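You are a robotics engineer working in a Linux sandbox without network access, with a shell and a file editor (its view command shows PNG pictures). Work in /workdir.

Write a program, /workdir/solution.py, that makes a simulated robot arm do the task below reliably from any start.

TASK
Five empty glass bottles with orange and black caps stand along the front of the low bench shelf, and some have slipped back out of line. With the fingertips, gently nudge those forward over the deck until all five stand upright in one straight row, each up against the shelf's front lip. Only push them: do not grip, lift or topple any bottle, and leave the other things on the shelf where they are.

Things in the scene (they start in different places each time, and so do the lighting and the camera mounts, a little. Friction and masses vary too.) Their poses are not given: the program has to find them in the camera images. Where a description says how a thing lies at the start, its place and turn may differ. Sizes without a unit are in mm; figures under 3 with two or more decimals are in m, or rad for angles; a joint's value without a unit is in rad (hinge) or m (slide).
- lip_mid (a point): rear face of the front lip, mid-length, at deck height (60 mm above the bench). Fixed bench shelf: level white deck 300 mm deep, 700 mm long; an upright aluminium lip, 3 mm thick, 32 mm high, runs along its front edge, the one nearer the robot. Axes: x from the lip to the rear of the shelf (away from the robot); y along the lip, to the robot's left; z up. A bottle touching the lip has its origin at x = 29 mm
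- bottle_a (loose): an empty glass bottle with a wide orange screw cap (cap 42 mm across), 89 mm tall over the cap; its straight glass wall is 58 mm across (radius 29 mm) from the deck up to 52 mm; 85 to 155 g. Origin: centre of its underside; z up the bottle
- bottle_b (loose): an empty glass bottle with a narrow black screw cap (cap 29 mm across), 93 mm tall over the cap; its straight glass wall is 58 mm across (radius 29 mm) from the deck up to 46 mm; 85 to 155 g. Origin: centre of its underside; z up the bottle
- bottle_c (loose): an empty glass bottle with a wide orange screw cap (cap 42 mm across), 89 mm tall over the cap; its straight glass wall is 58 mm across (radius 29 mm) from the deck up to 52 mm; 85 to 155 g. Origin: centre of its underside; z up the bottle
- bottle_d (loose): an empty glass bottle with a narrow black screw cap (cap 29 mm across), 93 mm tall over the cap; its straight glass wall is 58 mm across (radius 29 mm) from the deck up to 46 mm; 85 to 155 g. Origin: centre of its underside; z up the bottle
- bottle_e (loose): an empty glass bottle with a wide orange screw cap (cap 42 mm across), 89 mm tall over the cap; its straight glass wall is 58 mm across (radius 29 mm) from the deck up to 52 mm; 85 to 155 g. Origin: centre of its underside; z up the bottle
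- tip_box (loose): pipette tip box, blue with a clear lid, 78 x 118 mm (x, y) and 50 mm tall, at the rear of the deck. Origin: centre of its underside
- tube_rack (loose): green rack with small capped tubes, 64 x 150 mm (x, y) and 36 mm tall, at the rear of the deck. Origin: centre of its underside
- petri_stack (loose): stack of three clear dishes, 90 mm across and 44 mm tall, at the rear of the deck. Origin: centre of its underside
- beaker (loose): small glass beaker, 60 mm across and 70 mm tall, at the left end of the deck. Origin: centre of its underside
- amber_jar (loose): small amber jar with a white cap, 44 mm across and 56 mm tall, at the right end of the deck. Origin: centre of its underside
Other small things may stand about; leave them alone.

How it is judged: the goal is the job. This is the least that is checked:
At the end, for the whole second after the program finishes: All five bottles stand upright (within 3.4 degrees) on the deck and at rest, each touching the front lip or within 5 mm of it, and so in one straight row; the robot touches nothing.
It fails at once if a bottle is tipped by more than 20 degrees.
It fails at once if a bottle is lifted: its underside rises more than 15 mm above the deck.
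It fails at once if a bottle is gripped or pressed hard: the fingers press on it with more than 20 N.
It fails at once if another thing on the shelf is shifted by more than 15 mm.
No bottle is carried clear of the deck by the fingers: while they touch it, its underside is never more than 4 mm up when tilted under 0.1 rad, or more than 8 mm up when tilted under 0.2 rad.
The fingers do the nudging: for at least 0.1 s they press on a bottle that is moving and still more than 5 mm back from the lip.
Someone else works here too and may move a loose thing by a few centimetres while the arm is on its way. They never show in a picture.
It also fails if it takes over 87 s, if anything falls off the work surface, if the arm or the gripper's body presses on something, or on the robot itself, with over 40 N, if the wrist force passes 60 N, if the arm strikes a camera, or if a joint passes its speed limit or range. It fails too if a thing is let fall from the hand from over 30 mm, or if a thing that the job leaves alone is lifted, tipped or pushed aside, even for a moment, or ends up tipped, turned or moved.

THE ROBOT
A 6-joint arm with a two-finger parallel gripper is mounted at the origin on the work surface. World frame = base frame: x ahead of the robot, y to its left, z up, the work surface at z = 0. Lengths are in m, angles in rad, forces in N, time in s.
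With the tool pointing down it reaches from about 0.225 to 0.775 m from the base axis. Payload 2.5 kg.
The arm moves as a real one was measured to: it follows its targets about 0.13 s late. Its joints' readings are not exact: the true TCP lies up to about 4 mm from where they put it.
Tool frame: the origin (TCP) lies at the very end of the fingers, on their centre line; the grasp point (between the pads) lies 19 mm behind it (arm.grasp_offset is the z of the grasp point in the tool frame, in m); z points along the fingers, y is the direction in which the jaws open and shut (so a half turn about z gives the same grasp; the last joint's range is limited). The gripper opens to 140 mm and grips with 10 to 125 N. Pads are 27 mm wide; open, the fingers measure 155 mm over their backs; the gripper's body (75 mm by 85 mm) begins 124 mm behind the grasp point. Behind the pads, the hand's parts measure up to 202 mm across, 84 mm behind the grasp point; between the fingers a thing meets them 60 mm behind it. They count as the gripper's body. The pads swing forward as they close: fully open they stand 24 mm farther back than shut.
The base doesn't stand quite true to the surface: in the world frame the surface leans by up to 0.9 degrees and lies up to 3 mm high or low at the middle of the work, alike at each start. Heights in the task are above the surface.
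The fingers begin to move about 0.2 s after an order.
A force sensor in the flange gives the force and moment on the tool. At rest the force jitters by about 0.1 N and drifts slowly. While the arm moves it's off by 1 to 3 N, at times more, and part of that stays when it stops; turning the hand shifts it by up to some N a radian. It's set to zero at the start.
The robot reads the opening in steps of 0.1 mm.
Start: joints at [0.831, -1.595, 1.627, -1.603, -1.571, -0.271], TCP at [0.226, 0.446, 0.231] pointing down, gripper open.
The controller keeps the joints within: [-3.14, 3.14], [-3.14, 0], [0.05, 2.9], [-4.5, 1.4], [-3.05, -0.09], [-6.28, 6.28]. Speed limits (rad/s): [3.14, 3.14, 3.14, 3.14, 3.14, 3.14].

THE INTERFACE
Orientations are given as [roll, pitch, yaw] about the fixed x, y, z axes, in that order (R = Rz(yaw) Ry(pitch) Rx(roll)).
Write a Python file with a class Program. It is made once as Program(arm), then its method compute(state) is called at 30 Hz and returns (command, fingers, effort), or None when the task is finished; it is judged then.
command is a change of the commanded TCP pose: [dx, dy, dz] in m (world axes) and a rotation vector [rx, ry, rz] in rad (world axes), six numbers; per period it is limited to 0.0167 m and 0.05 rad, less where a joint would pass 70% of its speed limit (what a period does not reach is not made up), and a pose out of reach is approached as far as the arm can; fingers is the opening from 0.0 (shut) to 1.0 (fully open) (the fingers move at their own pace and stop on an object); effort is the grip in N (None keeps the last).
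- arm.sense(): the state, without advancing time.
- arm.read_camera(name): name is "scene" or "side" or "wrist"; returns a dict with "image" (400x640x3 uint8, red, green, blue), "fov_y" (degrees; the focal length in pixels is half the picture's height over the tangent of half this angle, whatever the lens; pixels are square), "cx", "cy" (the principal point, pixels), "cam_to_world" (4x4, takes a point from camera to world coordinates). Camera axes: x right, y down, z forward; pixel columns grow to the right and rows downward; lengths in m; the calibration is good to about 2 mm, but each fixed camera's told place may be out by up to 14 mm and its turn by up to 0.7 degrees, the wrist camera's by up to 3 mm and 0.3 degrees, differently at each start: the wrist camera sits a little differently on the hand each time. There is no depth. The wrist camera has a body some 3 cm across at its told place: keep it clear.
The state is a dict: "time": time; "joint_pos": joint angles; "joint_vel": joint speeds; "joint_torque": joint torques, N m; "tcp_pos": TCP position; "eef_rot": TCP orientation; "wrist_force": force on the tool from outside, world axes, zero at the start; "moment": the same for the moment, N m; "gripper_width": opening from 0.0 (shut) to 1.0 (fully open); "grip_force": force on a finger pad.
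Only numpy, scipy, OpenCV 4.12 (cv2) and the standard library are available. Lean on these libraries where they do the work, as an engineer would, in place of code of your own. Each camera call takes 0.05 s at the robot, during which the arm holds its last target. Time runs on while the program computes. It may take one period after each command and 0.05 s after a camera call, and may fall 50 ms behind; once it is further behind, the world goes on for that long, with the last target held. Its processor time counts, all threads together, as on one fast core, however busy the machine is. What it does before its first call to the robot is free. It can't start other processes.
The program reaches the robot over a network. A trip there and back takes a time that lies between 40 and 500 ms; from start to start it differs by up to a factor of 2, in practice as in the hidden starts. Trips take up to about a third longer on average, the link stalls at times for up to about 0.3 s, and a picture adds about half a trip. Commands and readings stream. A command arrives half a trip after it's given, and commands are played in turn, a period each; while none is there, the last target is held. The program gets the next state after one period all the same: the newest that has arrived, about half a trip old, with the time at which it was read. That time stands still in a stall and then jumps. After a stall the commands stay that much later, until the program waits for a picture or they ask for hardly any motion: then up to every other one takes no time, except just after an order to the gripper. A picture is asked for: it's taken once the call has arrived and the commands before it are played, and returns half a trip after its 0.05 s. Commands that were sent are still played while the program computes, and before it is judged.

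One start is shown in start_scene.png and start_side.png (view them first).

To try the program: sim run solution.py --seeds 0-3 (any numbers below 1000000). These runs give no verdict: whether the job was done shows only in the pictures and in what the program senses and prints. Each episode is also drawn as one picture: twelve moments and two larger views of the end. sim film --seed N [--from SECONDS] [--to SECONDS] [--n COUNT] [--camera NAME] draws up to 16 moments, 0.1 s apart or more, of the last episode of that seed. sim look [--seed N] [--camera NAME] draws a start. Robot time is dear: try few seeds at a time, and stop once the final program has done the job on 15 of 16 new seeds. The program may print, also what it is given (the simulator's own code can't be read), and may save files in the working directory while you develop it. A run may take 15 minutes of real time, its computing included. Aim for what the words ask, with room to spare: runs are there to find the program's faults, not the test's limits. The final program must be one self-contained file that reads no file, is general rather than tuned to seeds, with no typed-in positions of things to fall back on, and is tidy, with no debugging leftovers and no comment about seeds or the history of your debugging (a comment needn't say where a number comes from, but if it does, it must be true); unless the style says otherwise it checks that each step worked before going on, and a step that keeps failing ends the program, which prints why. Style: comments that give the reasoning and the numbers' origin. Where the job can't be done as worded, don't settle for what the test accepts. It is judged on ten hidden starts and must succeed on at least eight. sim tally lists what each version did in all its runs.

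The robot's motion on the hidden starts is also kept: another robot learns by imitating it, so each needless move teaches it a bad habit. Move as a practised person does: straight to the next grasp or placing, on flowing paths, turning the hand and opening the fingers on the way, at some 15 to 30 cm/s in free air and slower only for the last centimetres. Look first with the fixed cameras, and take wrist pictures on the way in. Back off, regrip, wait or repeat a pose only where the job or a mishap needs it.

View /workdir/start_scene.png

View /workdir/start_side.png

```bash
cd /workdir; ls -la; sim --help; sim run --help; sim look --help; sim film --help; nproc; python3 -c "import cv2,scipy,numpy;print(cv2.__version__,scipy.__version__,numpy.__version__)"; python3 -c "import matplotlib"
```

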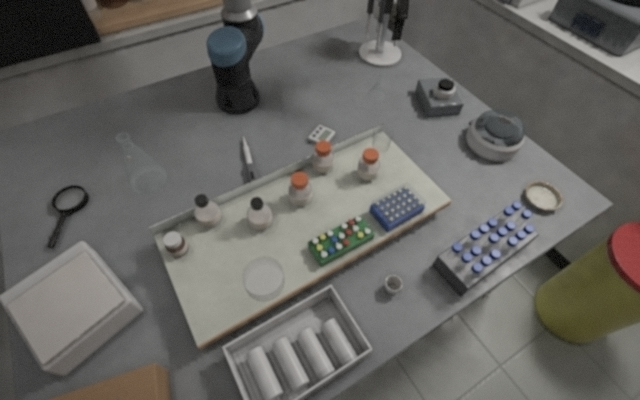

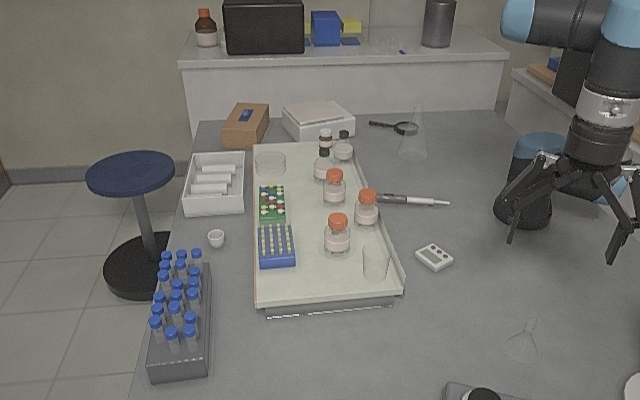

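```text
total 680
drwxr-xr-x  3 agent agent   4096 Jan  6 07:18 .
drwxr-xr-x 23 root  root    4096 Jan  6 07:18 ..
drwxr-xr-x  2 agent agent   4096 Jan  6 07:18 pics
-rw-r--r--  1 agent agent 331248 Jan  1  1970 start_scene.png
-rw-r--r--  1 agent agent 350045 Jan  1  1970 start_side.png
usage: sim [-h] {run,look,film,tally} ...

positional arguments:
  {run,look,film,tally}

options:
  -h, --help            show this help message and exit
usage: sim run [-h] [--seeds SEEDS] [--film] program

positional arguments:
  program

options:
  -h, --help     show this help message and exit
  --seeds SEEDS
  --film
usage: sim look [-h] [--seed SEED] [--camera CAMERA]

options:
  -h, --help       show this help message and exit
  --seed SEED
  --camera CAMERA
usage: sim film [-h] [--seed SEED] [--from START] [--to STOP] [--n N]
                [--camera CAMERA]

options:
  -h, --help       show this help message and exit
  --seed SEED
  --from START
  --to STOP
  --n N
  --camera CAMERA
4
4.12.0 1.16.1 2.3.5
Traceback (most recent call last):
  File "<string>", line 1, in <module>
    import matplotlib
ModuleNotFoundError: No module named 'matplotlib'
```

```bash
cd /workdir; for s in 1 2 3; do sim look --seed $s; done; sim look --seed 1 --camera wrist; ls pics; sim tally
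```

```text
picture: /workdir/pics/look_1.png
picture: /workdir/pics/look_2.png
picture: /workdir/pics/look_3.png
picture: /workdir/pics/look_4.png
look_1.png
look_2.png
look_3.png
look_4.png
no runs yet
```

View /workdir/pics/look_1.png

View /workdir/pics/look_2.png

View /workdir/pics/look_3.png

View /workdir/pics/look_4.png

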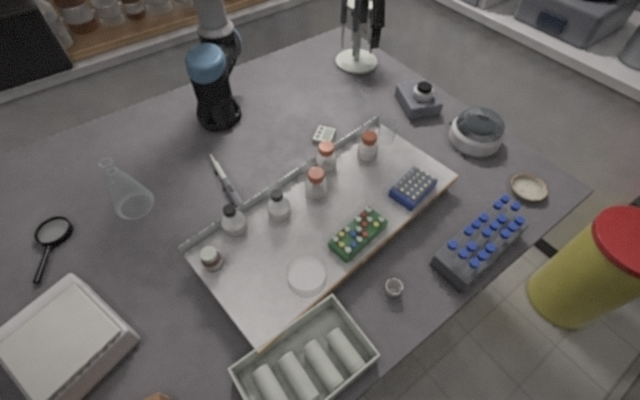

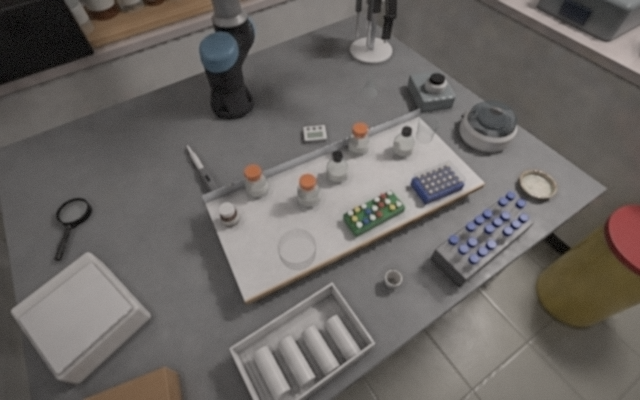

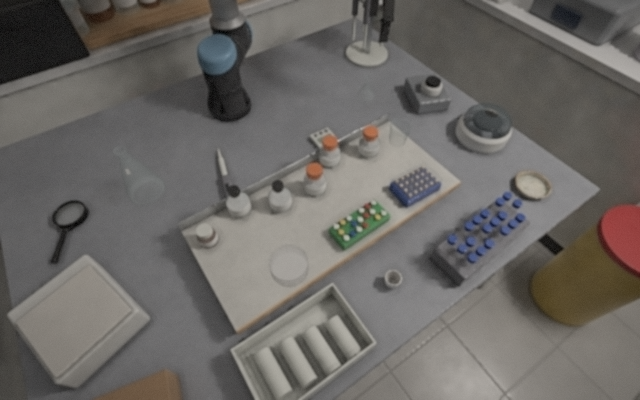

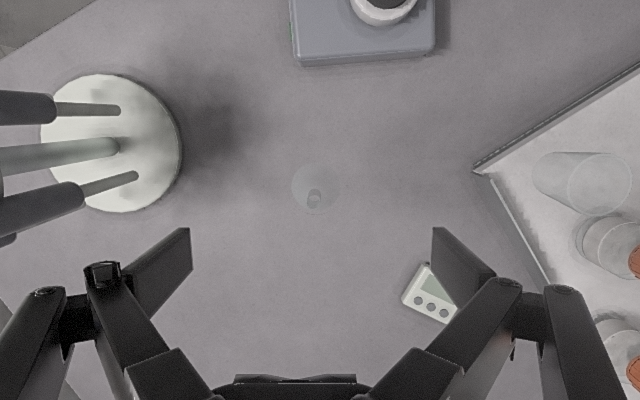

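```bash
cd /workdir; mkdir -p dev data; cat > dev/cap.py <<'E'
import numpy as np, pickle, time, os
class Program:
    def __init__(s, arm):
        s.arm=arm
    def compute(s, st):
        np.set_printoptions(precision=4,suppress=True)
        d={'st':st}
        print(st, s.arm.grasp_offset, [a for a in dir(s.arm) if a[0]!='_'])
        for n in ('scene','side','wrist'):
            d[n]=s.arm.read_camera(n)
            print(n,{k:v for k,v in d[n].items() if k!='image'}, s.arm.sense()['time'])
        k=0
        while os.path.exists(f'/workdir/data/cap{k}.pkl'): k+=1
        pickle.dump(d,open(f'/workdir/data/cap{k}.pkl','wb'))
        print('saved',k)
        return None
E
time sim run dev/cap.py --seeds 0-3; ls data pics
```

```text
seed 0: ran (2.24 s)
  peaks (forces smoothed over 0.04 s; joint_speed as a share of its limit): {'wrist_N': 0.02, 'joint_speed': 0.0}
  printed:
    {'time': 0.0, 'joint_pos': array([ 0.8307, -1.5945,  1.6272, -1.6035, -1.5708, -0.2713]), 'joint_vel': array([ 0.001 , -0.0005, -0.0021, -0.0008, -0.0017, -0.0002]), 'joint_torque': array([  0.3568, -23.1289, -23.6565,  -2.6436,   0.0011,   0.014 ]), 'tcp_pos': array([0.2259, 0.4461, 0.2312]), 'eef_rot': array([ 3.1416, -0.    ,  1.102 ]), 'wrist_force': array([0., 0., 0.]), 'moment': array([-0.0001, -0.0012,  0.0007]), 'grip_force': 0.0, 'gripper_width': 0.9997499999999999} -0.0188 ['MotionError', 'grasp_offset', 'read_camera', 'sense']
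    scene {'fov_y': 59.19565398562565, 'cx': 322.6602500812124, 'cy': 198.7727224576199, 'cam_to_world': array([[ 0.5642,  0.6843, -0.4619,  0.9764],
           [ 0.8254, -0.4548,  0.3345, -0.2816],
           [ 0.0188, -0.57  , -0.8214,  0.8558],
           [ 0.    ,  0.    ,  0.    ,  1.    ]])} 0.2333
    side {'fov_y': 47.07288789599895, 'cx': 326.5321680882989, 'cy': 201.048716663991, 'cam_to_world': array([[-0.9946,  0.0466, -0.0928,  0.6721],
           [ 0.1032,  0.5437, -0.8329,  0.9682],
           [ 0.0116, -0.838 , -0.5456,  0.7099],
           [ 0.    ,  0.    ,  0.    ,  1.    ]])} 0.55
    wrist {'fov_y': 58.30517169548628, 'cx': 323.5101547730007, 'cy': 199.510764628404, 'cam_to_world': array([[ 0.8919, -0.4413, -0.0989,  0.2636],
           [-0.4522, -0.8706, -0.1936,  0.5073],
           [-0.0007,  0.2174, -0.9761,  0.4567],
           [ 0.    ,  0.    ,  0.    ,  1.    ]])} 0.85
    saved 3
seed 1: ran (2.32 s)
  peaks (forces smoothed over 0.04 s; joint_speed as a share of its limit): {'wrist_N': 0.02, 'joint_speed': 0.0}
  printed:
    {'time': 0.0, 'joint_pos': array([ 0.8307, -1.5945,  1.6272, -1.6035, -1.5708, -0.2713]), 'joint_vel': array([-0.0003,  0.0004, -0.0018, -0.0001,  0.0019,  0.0014]), 'joint_torque': array([  0.3644, -23.175 , -23.6391,  -2.6384,   0.0399,   0.0327]), 'tcp_pos': array([0.2259, 0.4461, 0.2312]), 'eef_rot': array([ 3.1416, -0.    ,  1.102 ]), 'wrist_force': array([0., 0., 0.]), 'moment': array([0.0138, 0.0092, 0.0052]), 'grip_force': 0.0, 'gripper_width': 0.9997499999999999} -0.0188 ['MotionError', 'grasp_offset', 'read_camera', 'sense']
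    scene {'fov_y': 59.19565398562565, 'cx': 322.6602500812124, 'cy': 198.7727224576199, 'cam_to_world': array([[ 0.593 ,  0.6539, -0.4699,  0.9832],
           [ 0.8048, -0.4635,  0.3706, -0.3003],
           [ 0.0246, -0.5979, -0.8012,  0.8097],
           [ 0.    ,  0.    ,  0.    ,  1.    ]])} 0.2333
    side {'fov_y': 47.07288789599895, 'cx': 326.5321680882989, 'cy': 201.048716663991, 'cam_to_world': array([[-0.9906,  0.0965, -0.0967,  0.6717],
           [ 0.1338,  0.5415, -0.83  ,  0.9816],
           [-0.0277, -0.8351, -0.5494,  0.7254],
           [ 0.    ,  0.    ,  0.    ,  1.    ]])} 0.5833
    wrist {'fov_y': 58.30517169548628, 'cx': 323.5101547730007, 'cy': 199.510764628404, 'cam_to_world': array([[ 0.8919, -0.4413, -0.0989,  0.2636],
           [-0.4522, -0.8706, -0.1936,  0.5073],
           [-0.0007,  0.2174, -0.9761,  0.4567],
           [ 0.    ,  0.    ,  0.    ,  1.    ]])} 0.925
    saved 2
seed 2: ran (2.02 s)
  peaks (forces smoothed over 0.04 s; joint_speed as a share of its limit): {'wrist_N': 0.02, 'joint_speed': 0.0}
  printed:
    {'time': 0.0, 'joint_pos': array([ 0.8307, -1.5945,  1.6272, -1.6035, -1.5708, -0.2713]), 'joint_vel': array([-0.0005, -0.0007,  0.0009,  0.0006,  0.001 , -0.0015]), 'joint_torque': array([  0.3569, -23.206 , -23.6578,  -2.6443,   0.0043,  -0.0253]), 'tcp_pos': array([0.2259, 0.4461, 0.2312]), 'eef_rot': array([ 3.1416, -0.    ,  1.102 ]), 'wrist_force': array([0., 0., 0.]), 'moment': array([-0.0002,  0.002 ,  0.0015]), 'grip_force': 0.0, 'gripper_width': 0.9997499999999999} -0.0188 ['MotionError', 'grasp_offset', 'read_camera', 'sense']
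    scene {'fov_y': 59.19565398562565, 'cx': 322.6602500812124, 'cy': 198.7727224576199, 'cam_to_world': array([[ 0.5494,  0.6899, -0.4713,  0.9934],
           [ 0.8355, -0.449 ,  0.3168, -0.2688],
           [ 0.007 , -0.5678, -0.8231,  0.834 ],
           [ 0.    ,  0.    ,  0.    ,  1.    ]])} 0.1833
    side {'fov_y': 47.07288789599895, 'cx': 326.5321680882989, 'cy': 201.048716663991, 'cam_to_world': array([[-0.9957,  0.0618, -0.0686,  0.6699],
           [ 0.0915,  0.5582, -0.8246,  0.9903],
           [-0.0127, -0.8274, -0.5615,  0.7486],
           [ 0.    ,  0.    ,  0.    ,  1.    ]])} 0.4083
    wrist {'fov_y': 58.30517169548628, 'cx': 323.5101547730007, 'cy': 199.510764628404, 'cam_to_world': array([[ 0.8919, -0.4413, -0.0989,  0.2637],
           [-0.4522, -0.8706, -0.1936,  0.5073],
           [-0.0007,  0.2174, -0.9761,  0.4567],
           [ 0.    ,  0.    ,  0.    ,  1.    ]])} 0.6667
    saved 0
seed 3: ran (2.26 s)
  peaks (forces smoothed over 0.04 s; joint_speed as a share of its limit): {'wrist_N': 0.02, 'joint_speed': 0.0}
  printed:
    {'time': 0.0, 'joint_pos': array([ 0.8307, -1.5945,  1.6272, -1.6035, -1.5708, -0.2713]), 'joint_vel': array([-0.0008,  0.001 , -0.    ,  0.001 , -0.0005, -0.0011]), 'joint_torque': array([  0.3275, -23.258 , -23.6657,  -2.6049,   0.0208,  -0.0051]), 'tcp_pos': array([0.2259, 0.4461, 0.2312]), 'eef_rot': array([ 3.1416, -0.    ,  1.102 ]), 'wrist_force': array([0., 0., 0.]), 'moment': array([-0.0108,  0.0017,  0.0083]), 'grip_force': 0.0, 'gripper_width': 0.9997499999999999} -0.0188 ['MotionError', 'grasp_offset', 'read_camera', 'sense']
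    scene {'fov_y': 59.19565398562565, 'cx': 322.6602500812124, 'cy': 198.7727224576199, 'cam_to_world': array([[ 0.5578,  0.686 , -0.4671,  0.9952],
           [ 0.8299, -0.4548,  0.3231, -0.2825],
           [ 0.0092, -0.5679, -0.823 ,  0.8357],
           [ 0.    ,  0.    ,  0.    ,  1.    ]])} 0.225
    side {'fov_y': 47.07288789599895, 'cx': 326.5321680882989, 'cy': 201.048716663991, 'cam_to_world': array([[-0.9943,  0.0613, -0.0875,  0.6514],
           [ 0.1066,  0.5126, -0.852 ,  0.9997],
           [-0.0074, -0.8564, -0.5162,  0.7144],
           [ 0.    ,  0.    ,  0.    ,  1.    ]])} 0.55
    wrist {'fov_y': 58.30517169548628, 'cx': 323.5101547730007, 'cy': 199.510764628404, 'cam_to_world': array([[ 0.8919, -0.4413, -0.0989,  0.2636],
           [-0.4522, -0.8706, -0.1936,  0.5073],
           [-0.0007,  0.2174, -0.9761,  0.4567],
           [ 0.    ,  0.    ,  0.    ,  1.    ]])} 0.8667
    saved 1
4 run
data:
cap0.pkl
cap1.pkl
cap2.pkl
cap3.pkl

pics:
look_1.png
look_2.png
look_3.png
look_4.png

real	0m5.519s
user	0m0.027s
sys	0m0.011s
```

```bash
cd /workdir; cat > dev/v1.py <<'E'
import pickle,cv2,numpy as np
rows=[]
for k in range(4):
    d=pickle.load(open(f'data/cap{k}.pkl','rb'))
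    a=cv2.resize(d['scene']['image'][90:370,130:510],None,fx=2.2,fy=2.2,interpolation=cv2.INTER_CUBIC)
    b=cv2.resize(d['side']['image'][90:370,200:460],None,fx=2.2,fy=2.2,interpolation=cv2.INTER_CUBIC)
    rows.append(np.hstack([a,b]))
cv2.imwrite('pics/a.png',np.vstack(rows[:2])[...,::-1]);cv2.imwrite('pics/b.png',np.vstack(rows[2:])[...,::-1])
E
python3 dev/v1.py
```

View /workdir/pics/a.png

View /workdir/pics/b.png

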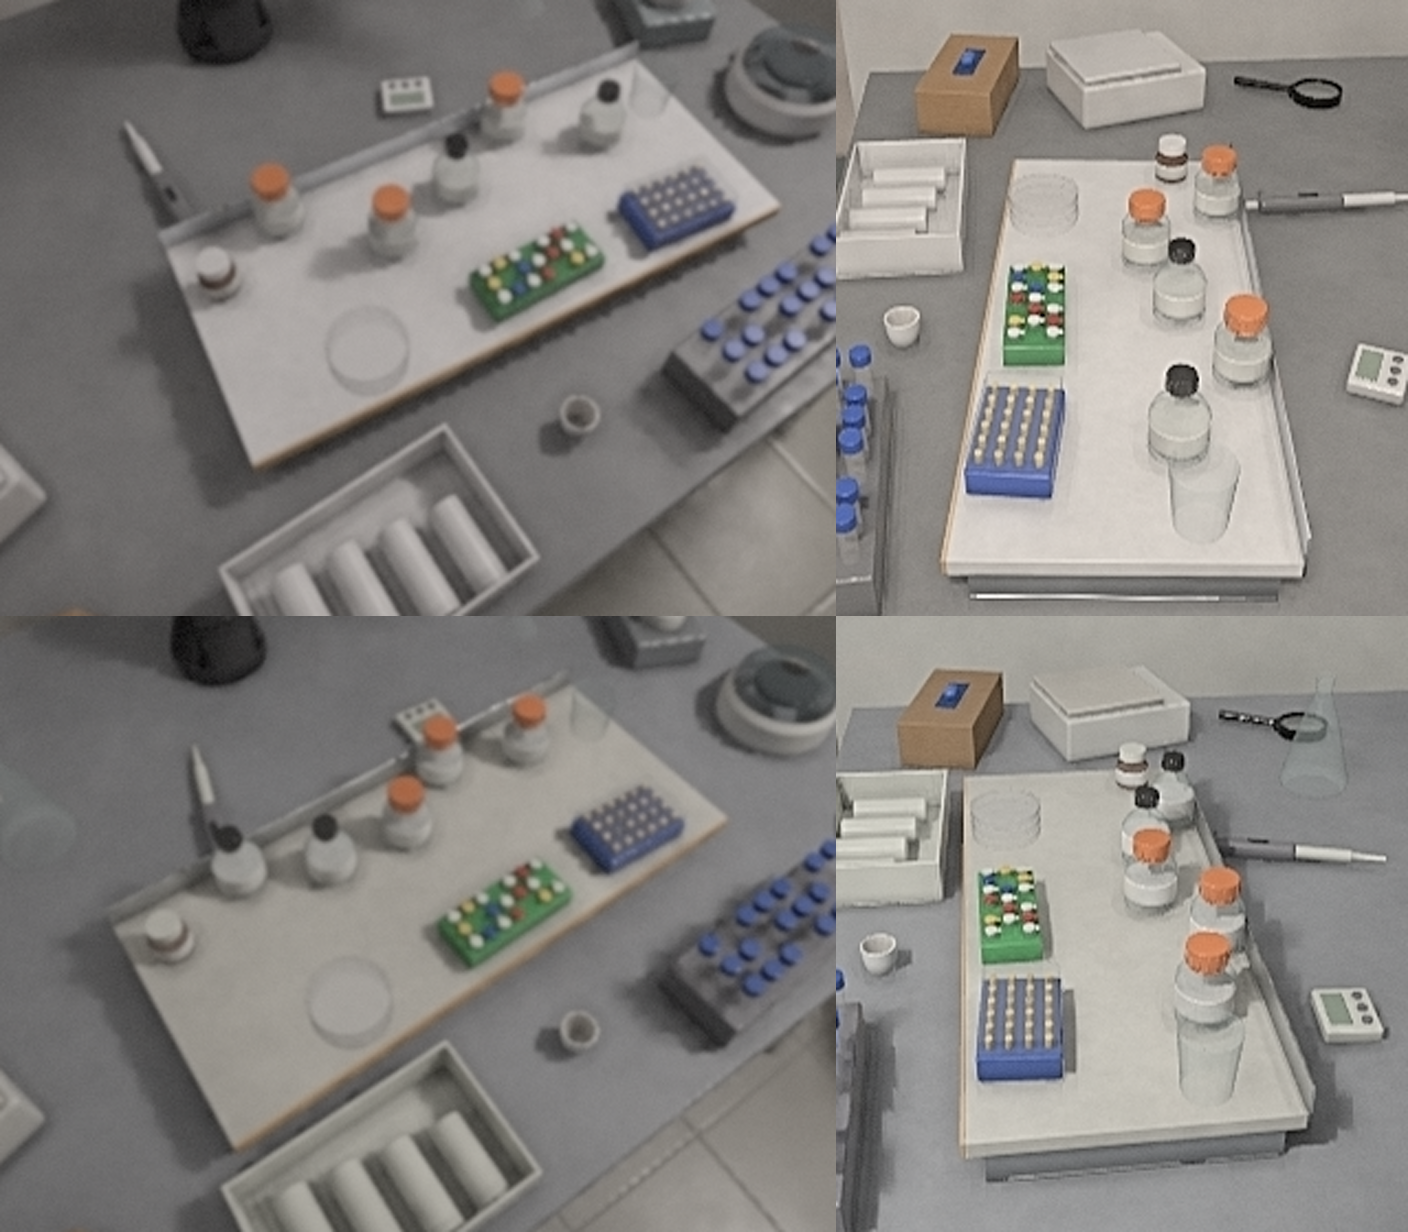

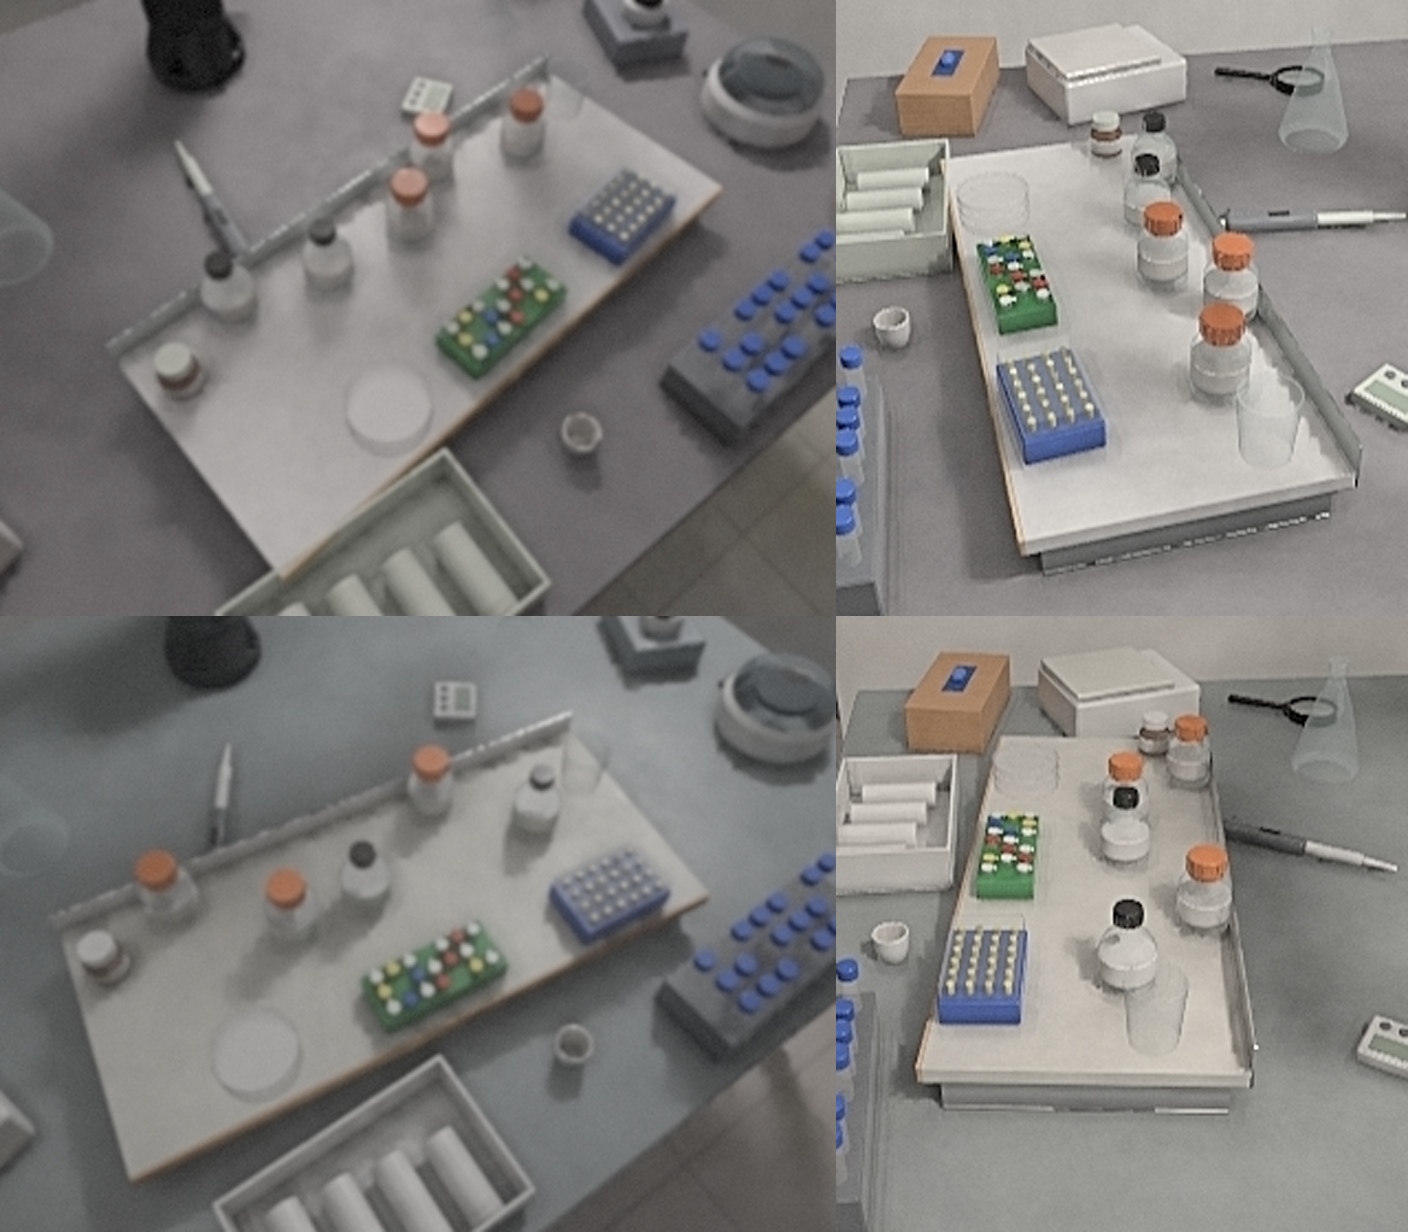

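```bash
cd /workdir; cat > dev/v2.py <<'E'
import pickle,cv2,numpy as np
def proj(c,P):
    T=c['cam_to_world'];q=(P-T[:3,3])@T[:3,:3];f=200/np.tan(np.radians(c['fov_y'])/2)
    return np.stack([c['cx']+f*q[...,0]/q[...,2],c['cy']+f*q[...,1]/q[...,2]],-1)
rows=[]
for k in range(4):
    d=pickle.load(open(f'data/cap{k}.pkl','rb'))
    X,Y=np.meshgrid(np.arange(.3,.82,.001),np.arange(-.42,.48,.001),indexing='ij')
    r=[]
    for n in('scene','side'):
        uv=proj(d[n],np.stack([X,Y,X*0+.06],-1)).astype('f4')
        im=cv2.remap(d[n]['image'],uv[...,0],uv[...,1],cv2.INTER_CUBIC)
        im[::100,::4]=(255,0,0);im[::4,20::100]=(255,0,0)
        r.append(im)
    rows.append(np.hstack(r))
cv2.imwrite('pics/a.png',np.vstack(rows[:3])[...,::-1])
E
python3 dev/v2.py
```

View /workdir/pics/a.png

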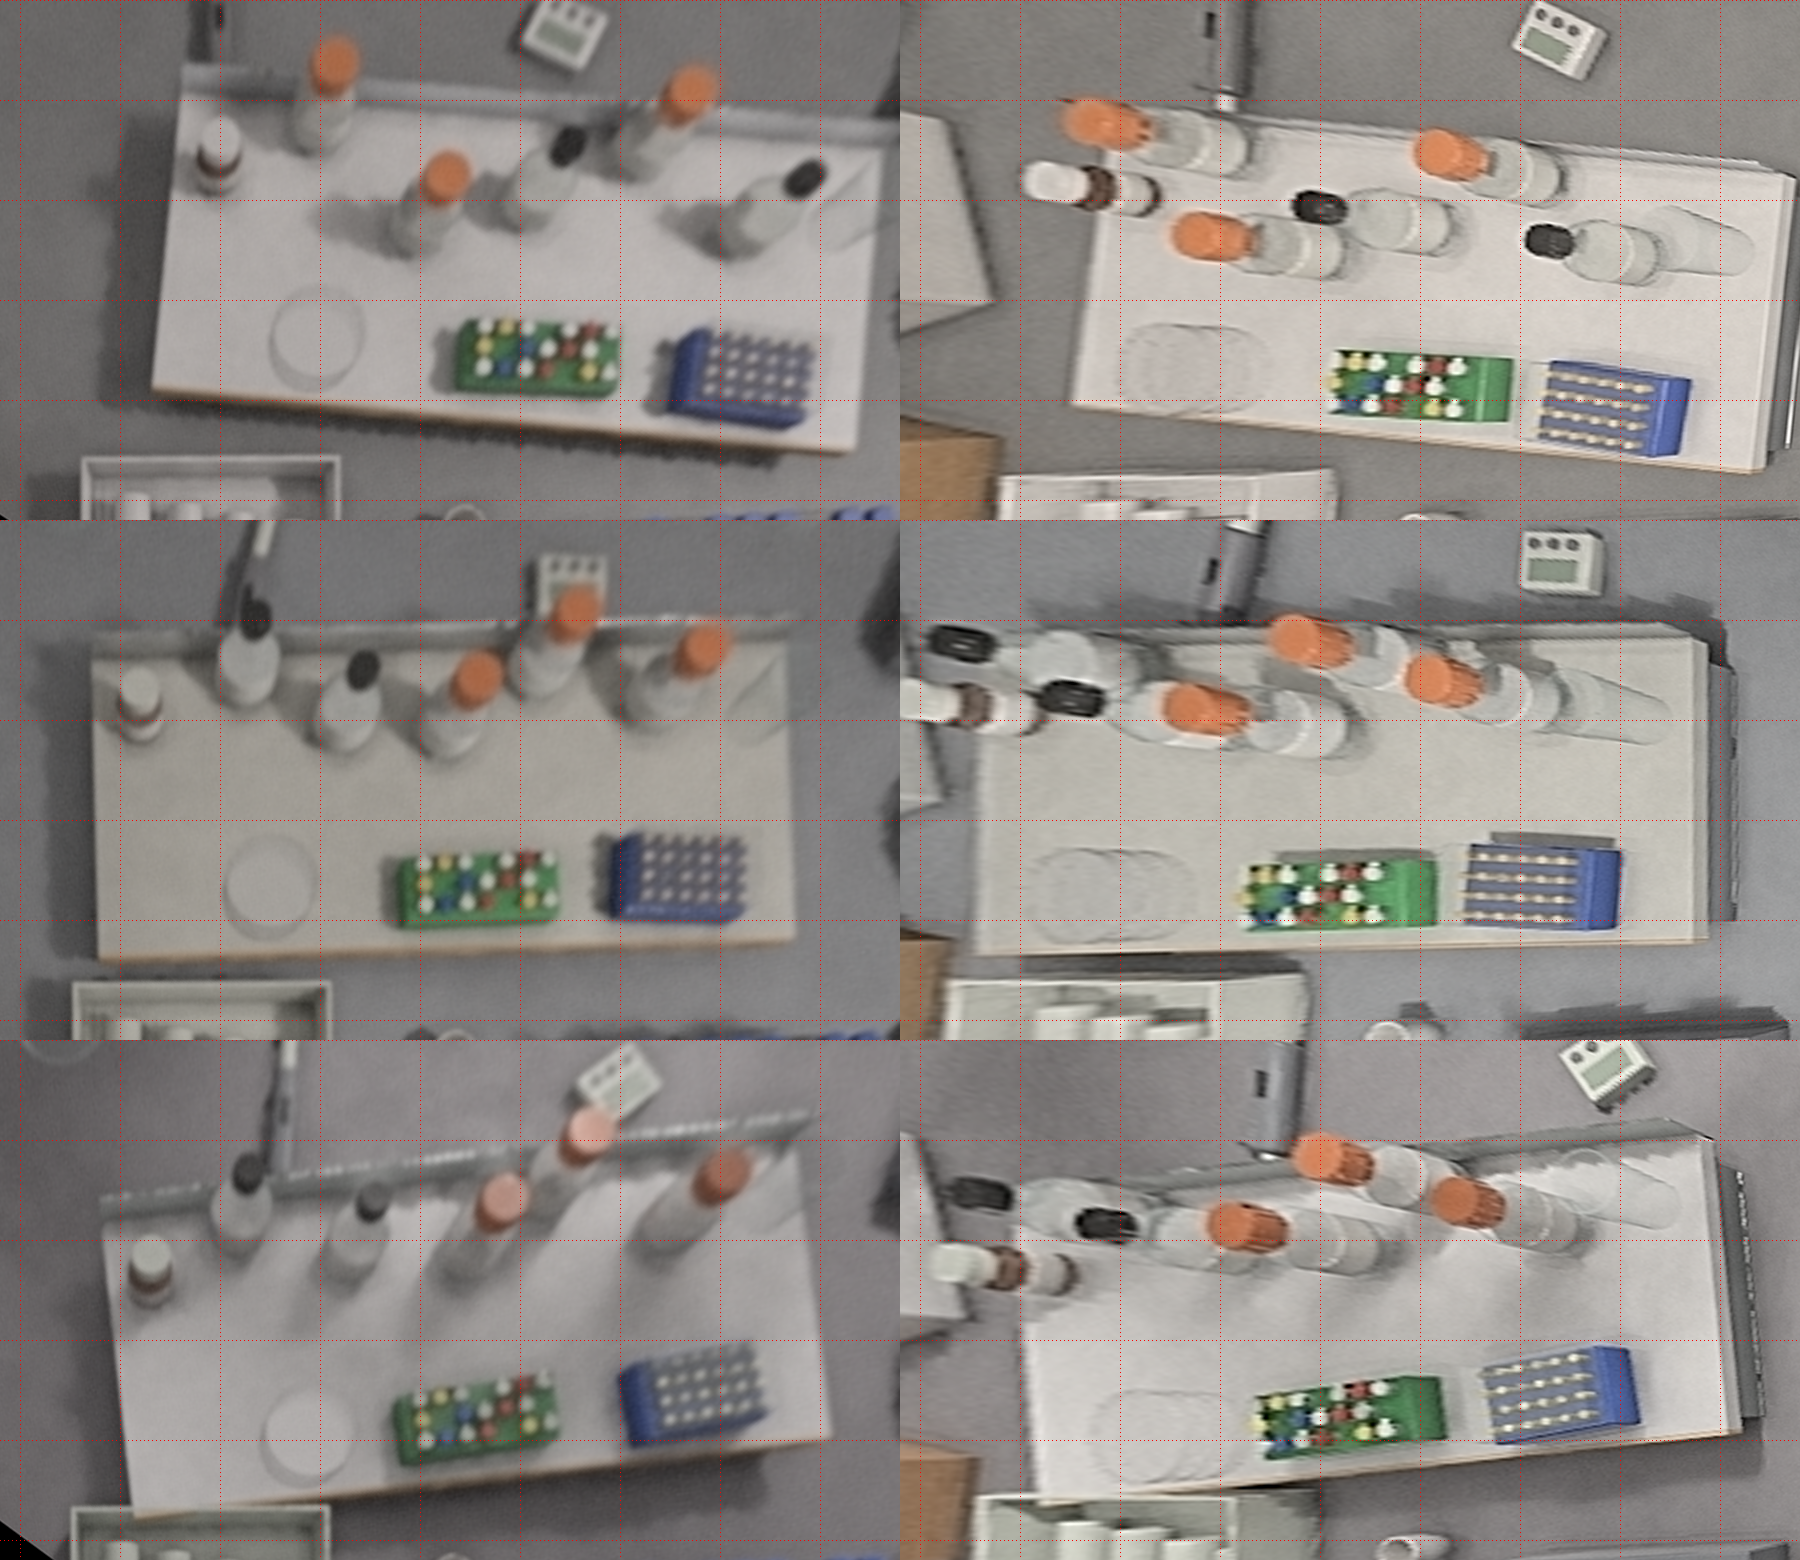

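```bash
cd /workdir; cat > dev/per.py <<'E'
import cv2
import numpy as np
from scipy.optimize import minimize
DECK_Z=.06;DEPTH=.3;LENGTH=.7
class Shelf:
    def __init__(s,x,y,yaw,z=DECK_Z):
        s.o=np.array([x,y,z]);s.yaw=yaw;c,n=np.cos(yaw),np.sin(yaw);s.R=np.array([[c,-n,0],[n,c,0],[0,0,1.]])
    def world(s,p): return s.o+np.asarray(p)@s.R.T
    def local(s,p): return (np.asarray(p)-s.o)@s.R
class View:
    def __init__(s,shot):
        s.image=shot['image'];T=np.asarray(shot['cam_to_world']);s.R=T[:3,:3];s.pos=T[:3,3]
        f=s.image.shape[0]/2/np.tan(np.radians(shot['fov_y'])/2)
        s.K=np.array([[f,0,shot['cx']],[0,f,shot['cy']],[0,0,1]])
    def plan(s,fr,z,xr,yr,step):
        A=np.column_stack([fr.R[:,1]*step,fr.R[:,0]*step,fr.world([xr[0],yr[0],z])-s.pos])
        size=(int(round((yr[1]-yr[0])/step))+1,int(round((xr[1]-xr[0])/step))+1)
        return cv2.warpPerspective(s.image,s.K@s.R.T@A,size,flags=cv2.INTER_LINEAR|cv2.WARP_INVERSE_MAP,borderMode=cv2.BORDER_REPLICATE).astype('f4')
def fit_deck(view,yaws,xr,yr,step,origin=(0,0)):
    best=(-1e9,)
    nx,ny=int(round(DEPTH/step)),int(round(LENGTH/step))
    for yaw in yaws:
        fr=Shelf(*origin,yaw)
        g=np.log(view.plan(fr,0,(xr[0],xr[1]+DEPTH),(yr[0]-LENGTH/2,yr[1]+LENGTH/2),step)[...,2]+10)
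        gx=np.clip(cv2.Sobel(g,-1,0,1)/8,-.012/.001*step*3,.012/.001*step*3);gy=np.clip(cv2.Sobel(g,-1,1,0)/8,-36*step,36*step)
        lx=cv2.blur(gx,(ny,1),anchor=(0,0));ly=cv2.blur(gy,(1,nx),anchor=(0,0))
        sc=-lx[nx:,:-ny]*1.5+ly[:-nx,:-ny]-ly[:-nx,ny:]+.5*lx[:-nx,:-ny]
        i,j=np.unravel_index(sc.argmax(),sc.shape)
        if sc[i,j]>best[0]: best=(sc[i,j]/1,Shelf(*fr.world([xr[0]+i*step,yr[0]+j*step,0])[:2],yaw))
    return best
def find_shelf(view,guess=None):
    if guess is None:
        sc,sh=fit_deck(view,np.radians(np.arange(-25,26,1.)),(.2,.65),(-.25,.25),.005)
    else:
        sc,sh=fit_deck(view,guess.yaw+np.radians(np.arange(-2,2.1,1.)),(-.04,.04),(-.06,.06),.005,guess.o[:2])
    sc2,sh=fit_deck(view,sh.yaw+np.radians(np.arange(-.75,.8,.25)),(-.01,.01),(-.01,.01),.002,sh.o[:2])
    return sh,sc,sc2
E
cat > dev/v3.py <<'E'
import pickle,sys,time;sys.path.insert(0,'dev')
from per import *
cv2.setNumThreads(1)
rows=[]
for k in range(4):
    d=pickle.load(open(f'data/cap{k}.pkl','rb'));r=[];g=None
    for n in('scene','side'):
        v=View(d[n]);t=time.time();sh,a,b=find_shelf(v,g);g=sh;print(k,n,sh.o,np.degrees(sh.yaw),a,b,time.time()-t)
        im=v.plan(sh,0,(-.05,.33),(-.4,.4),.001);im[[50,350],::3]=(255,0,0);im[::3,[50,750]]=(255,0,0)
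        im2=v.plan(sh,.082,(-.02,.18),(-.4,.4),.001);im2[49,::3]=(255,0,0)
        r.append(np.vstack([im,im2]))
    rows.append(np.hstack(r))
cv2.imwrite('pics/a.png',np.vstack(rows[1:])[...,::-1])
E
python3 dev/v3.py
```

View /workdir/pics/a.png

```text
0 scene [0.42125172 0.11070677 0.06      ] -5.0 0.5903735 0.25348136 0.03667449951171875
0 side [0.44303235 0.1265167  0.06      ] -5.749999999999999 0.49305093 0.21476303 0.008168935775756836
1 scene [0.42967698 0.01700585 0.06      ] 1.75 0.50477165 0.22786462 0.036064863204956055
1 side [0.42443743 0.03393864 0.06      ] 1.2500000000000002 0.4436884 0.18897122 0.007375001907348633
2 scene [0.44137111 0.02931396 0.06      ] 6.5 0.53682184 0.23088463 0.03404355049133301
2 side [0.43017984 0.04129651 0.06      ] 5.750000000000001 0.5602108 0.22827391 0.006794929504394531
3 scene [ 0.42798392 -0.02283559  0.06      ] -6.750000000000001 0.4419518 0.18402132 0.030684947967529297
3 side [0.43810891 0.0031545  0.06      ] -6.750000000000001 0.39915684 0.16278073 0.0067901611328125
[ WARN:0@0.834] global loadsave.cpp:1063 imwrite_ Unsupported depth image for selected encoder is fallbacked to CV_8U.
```

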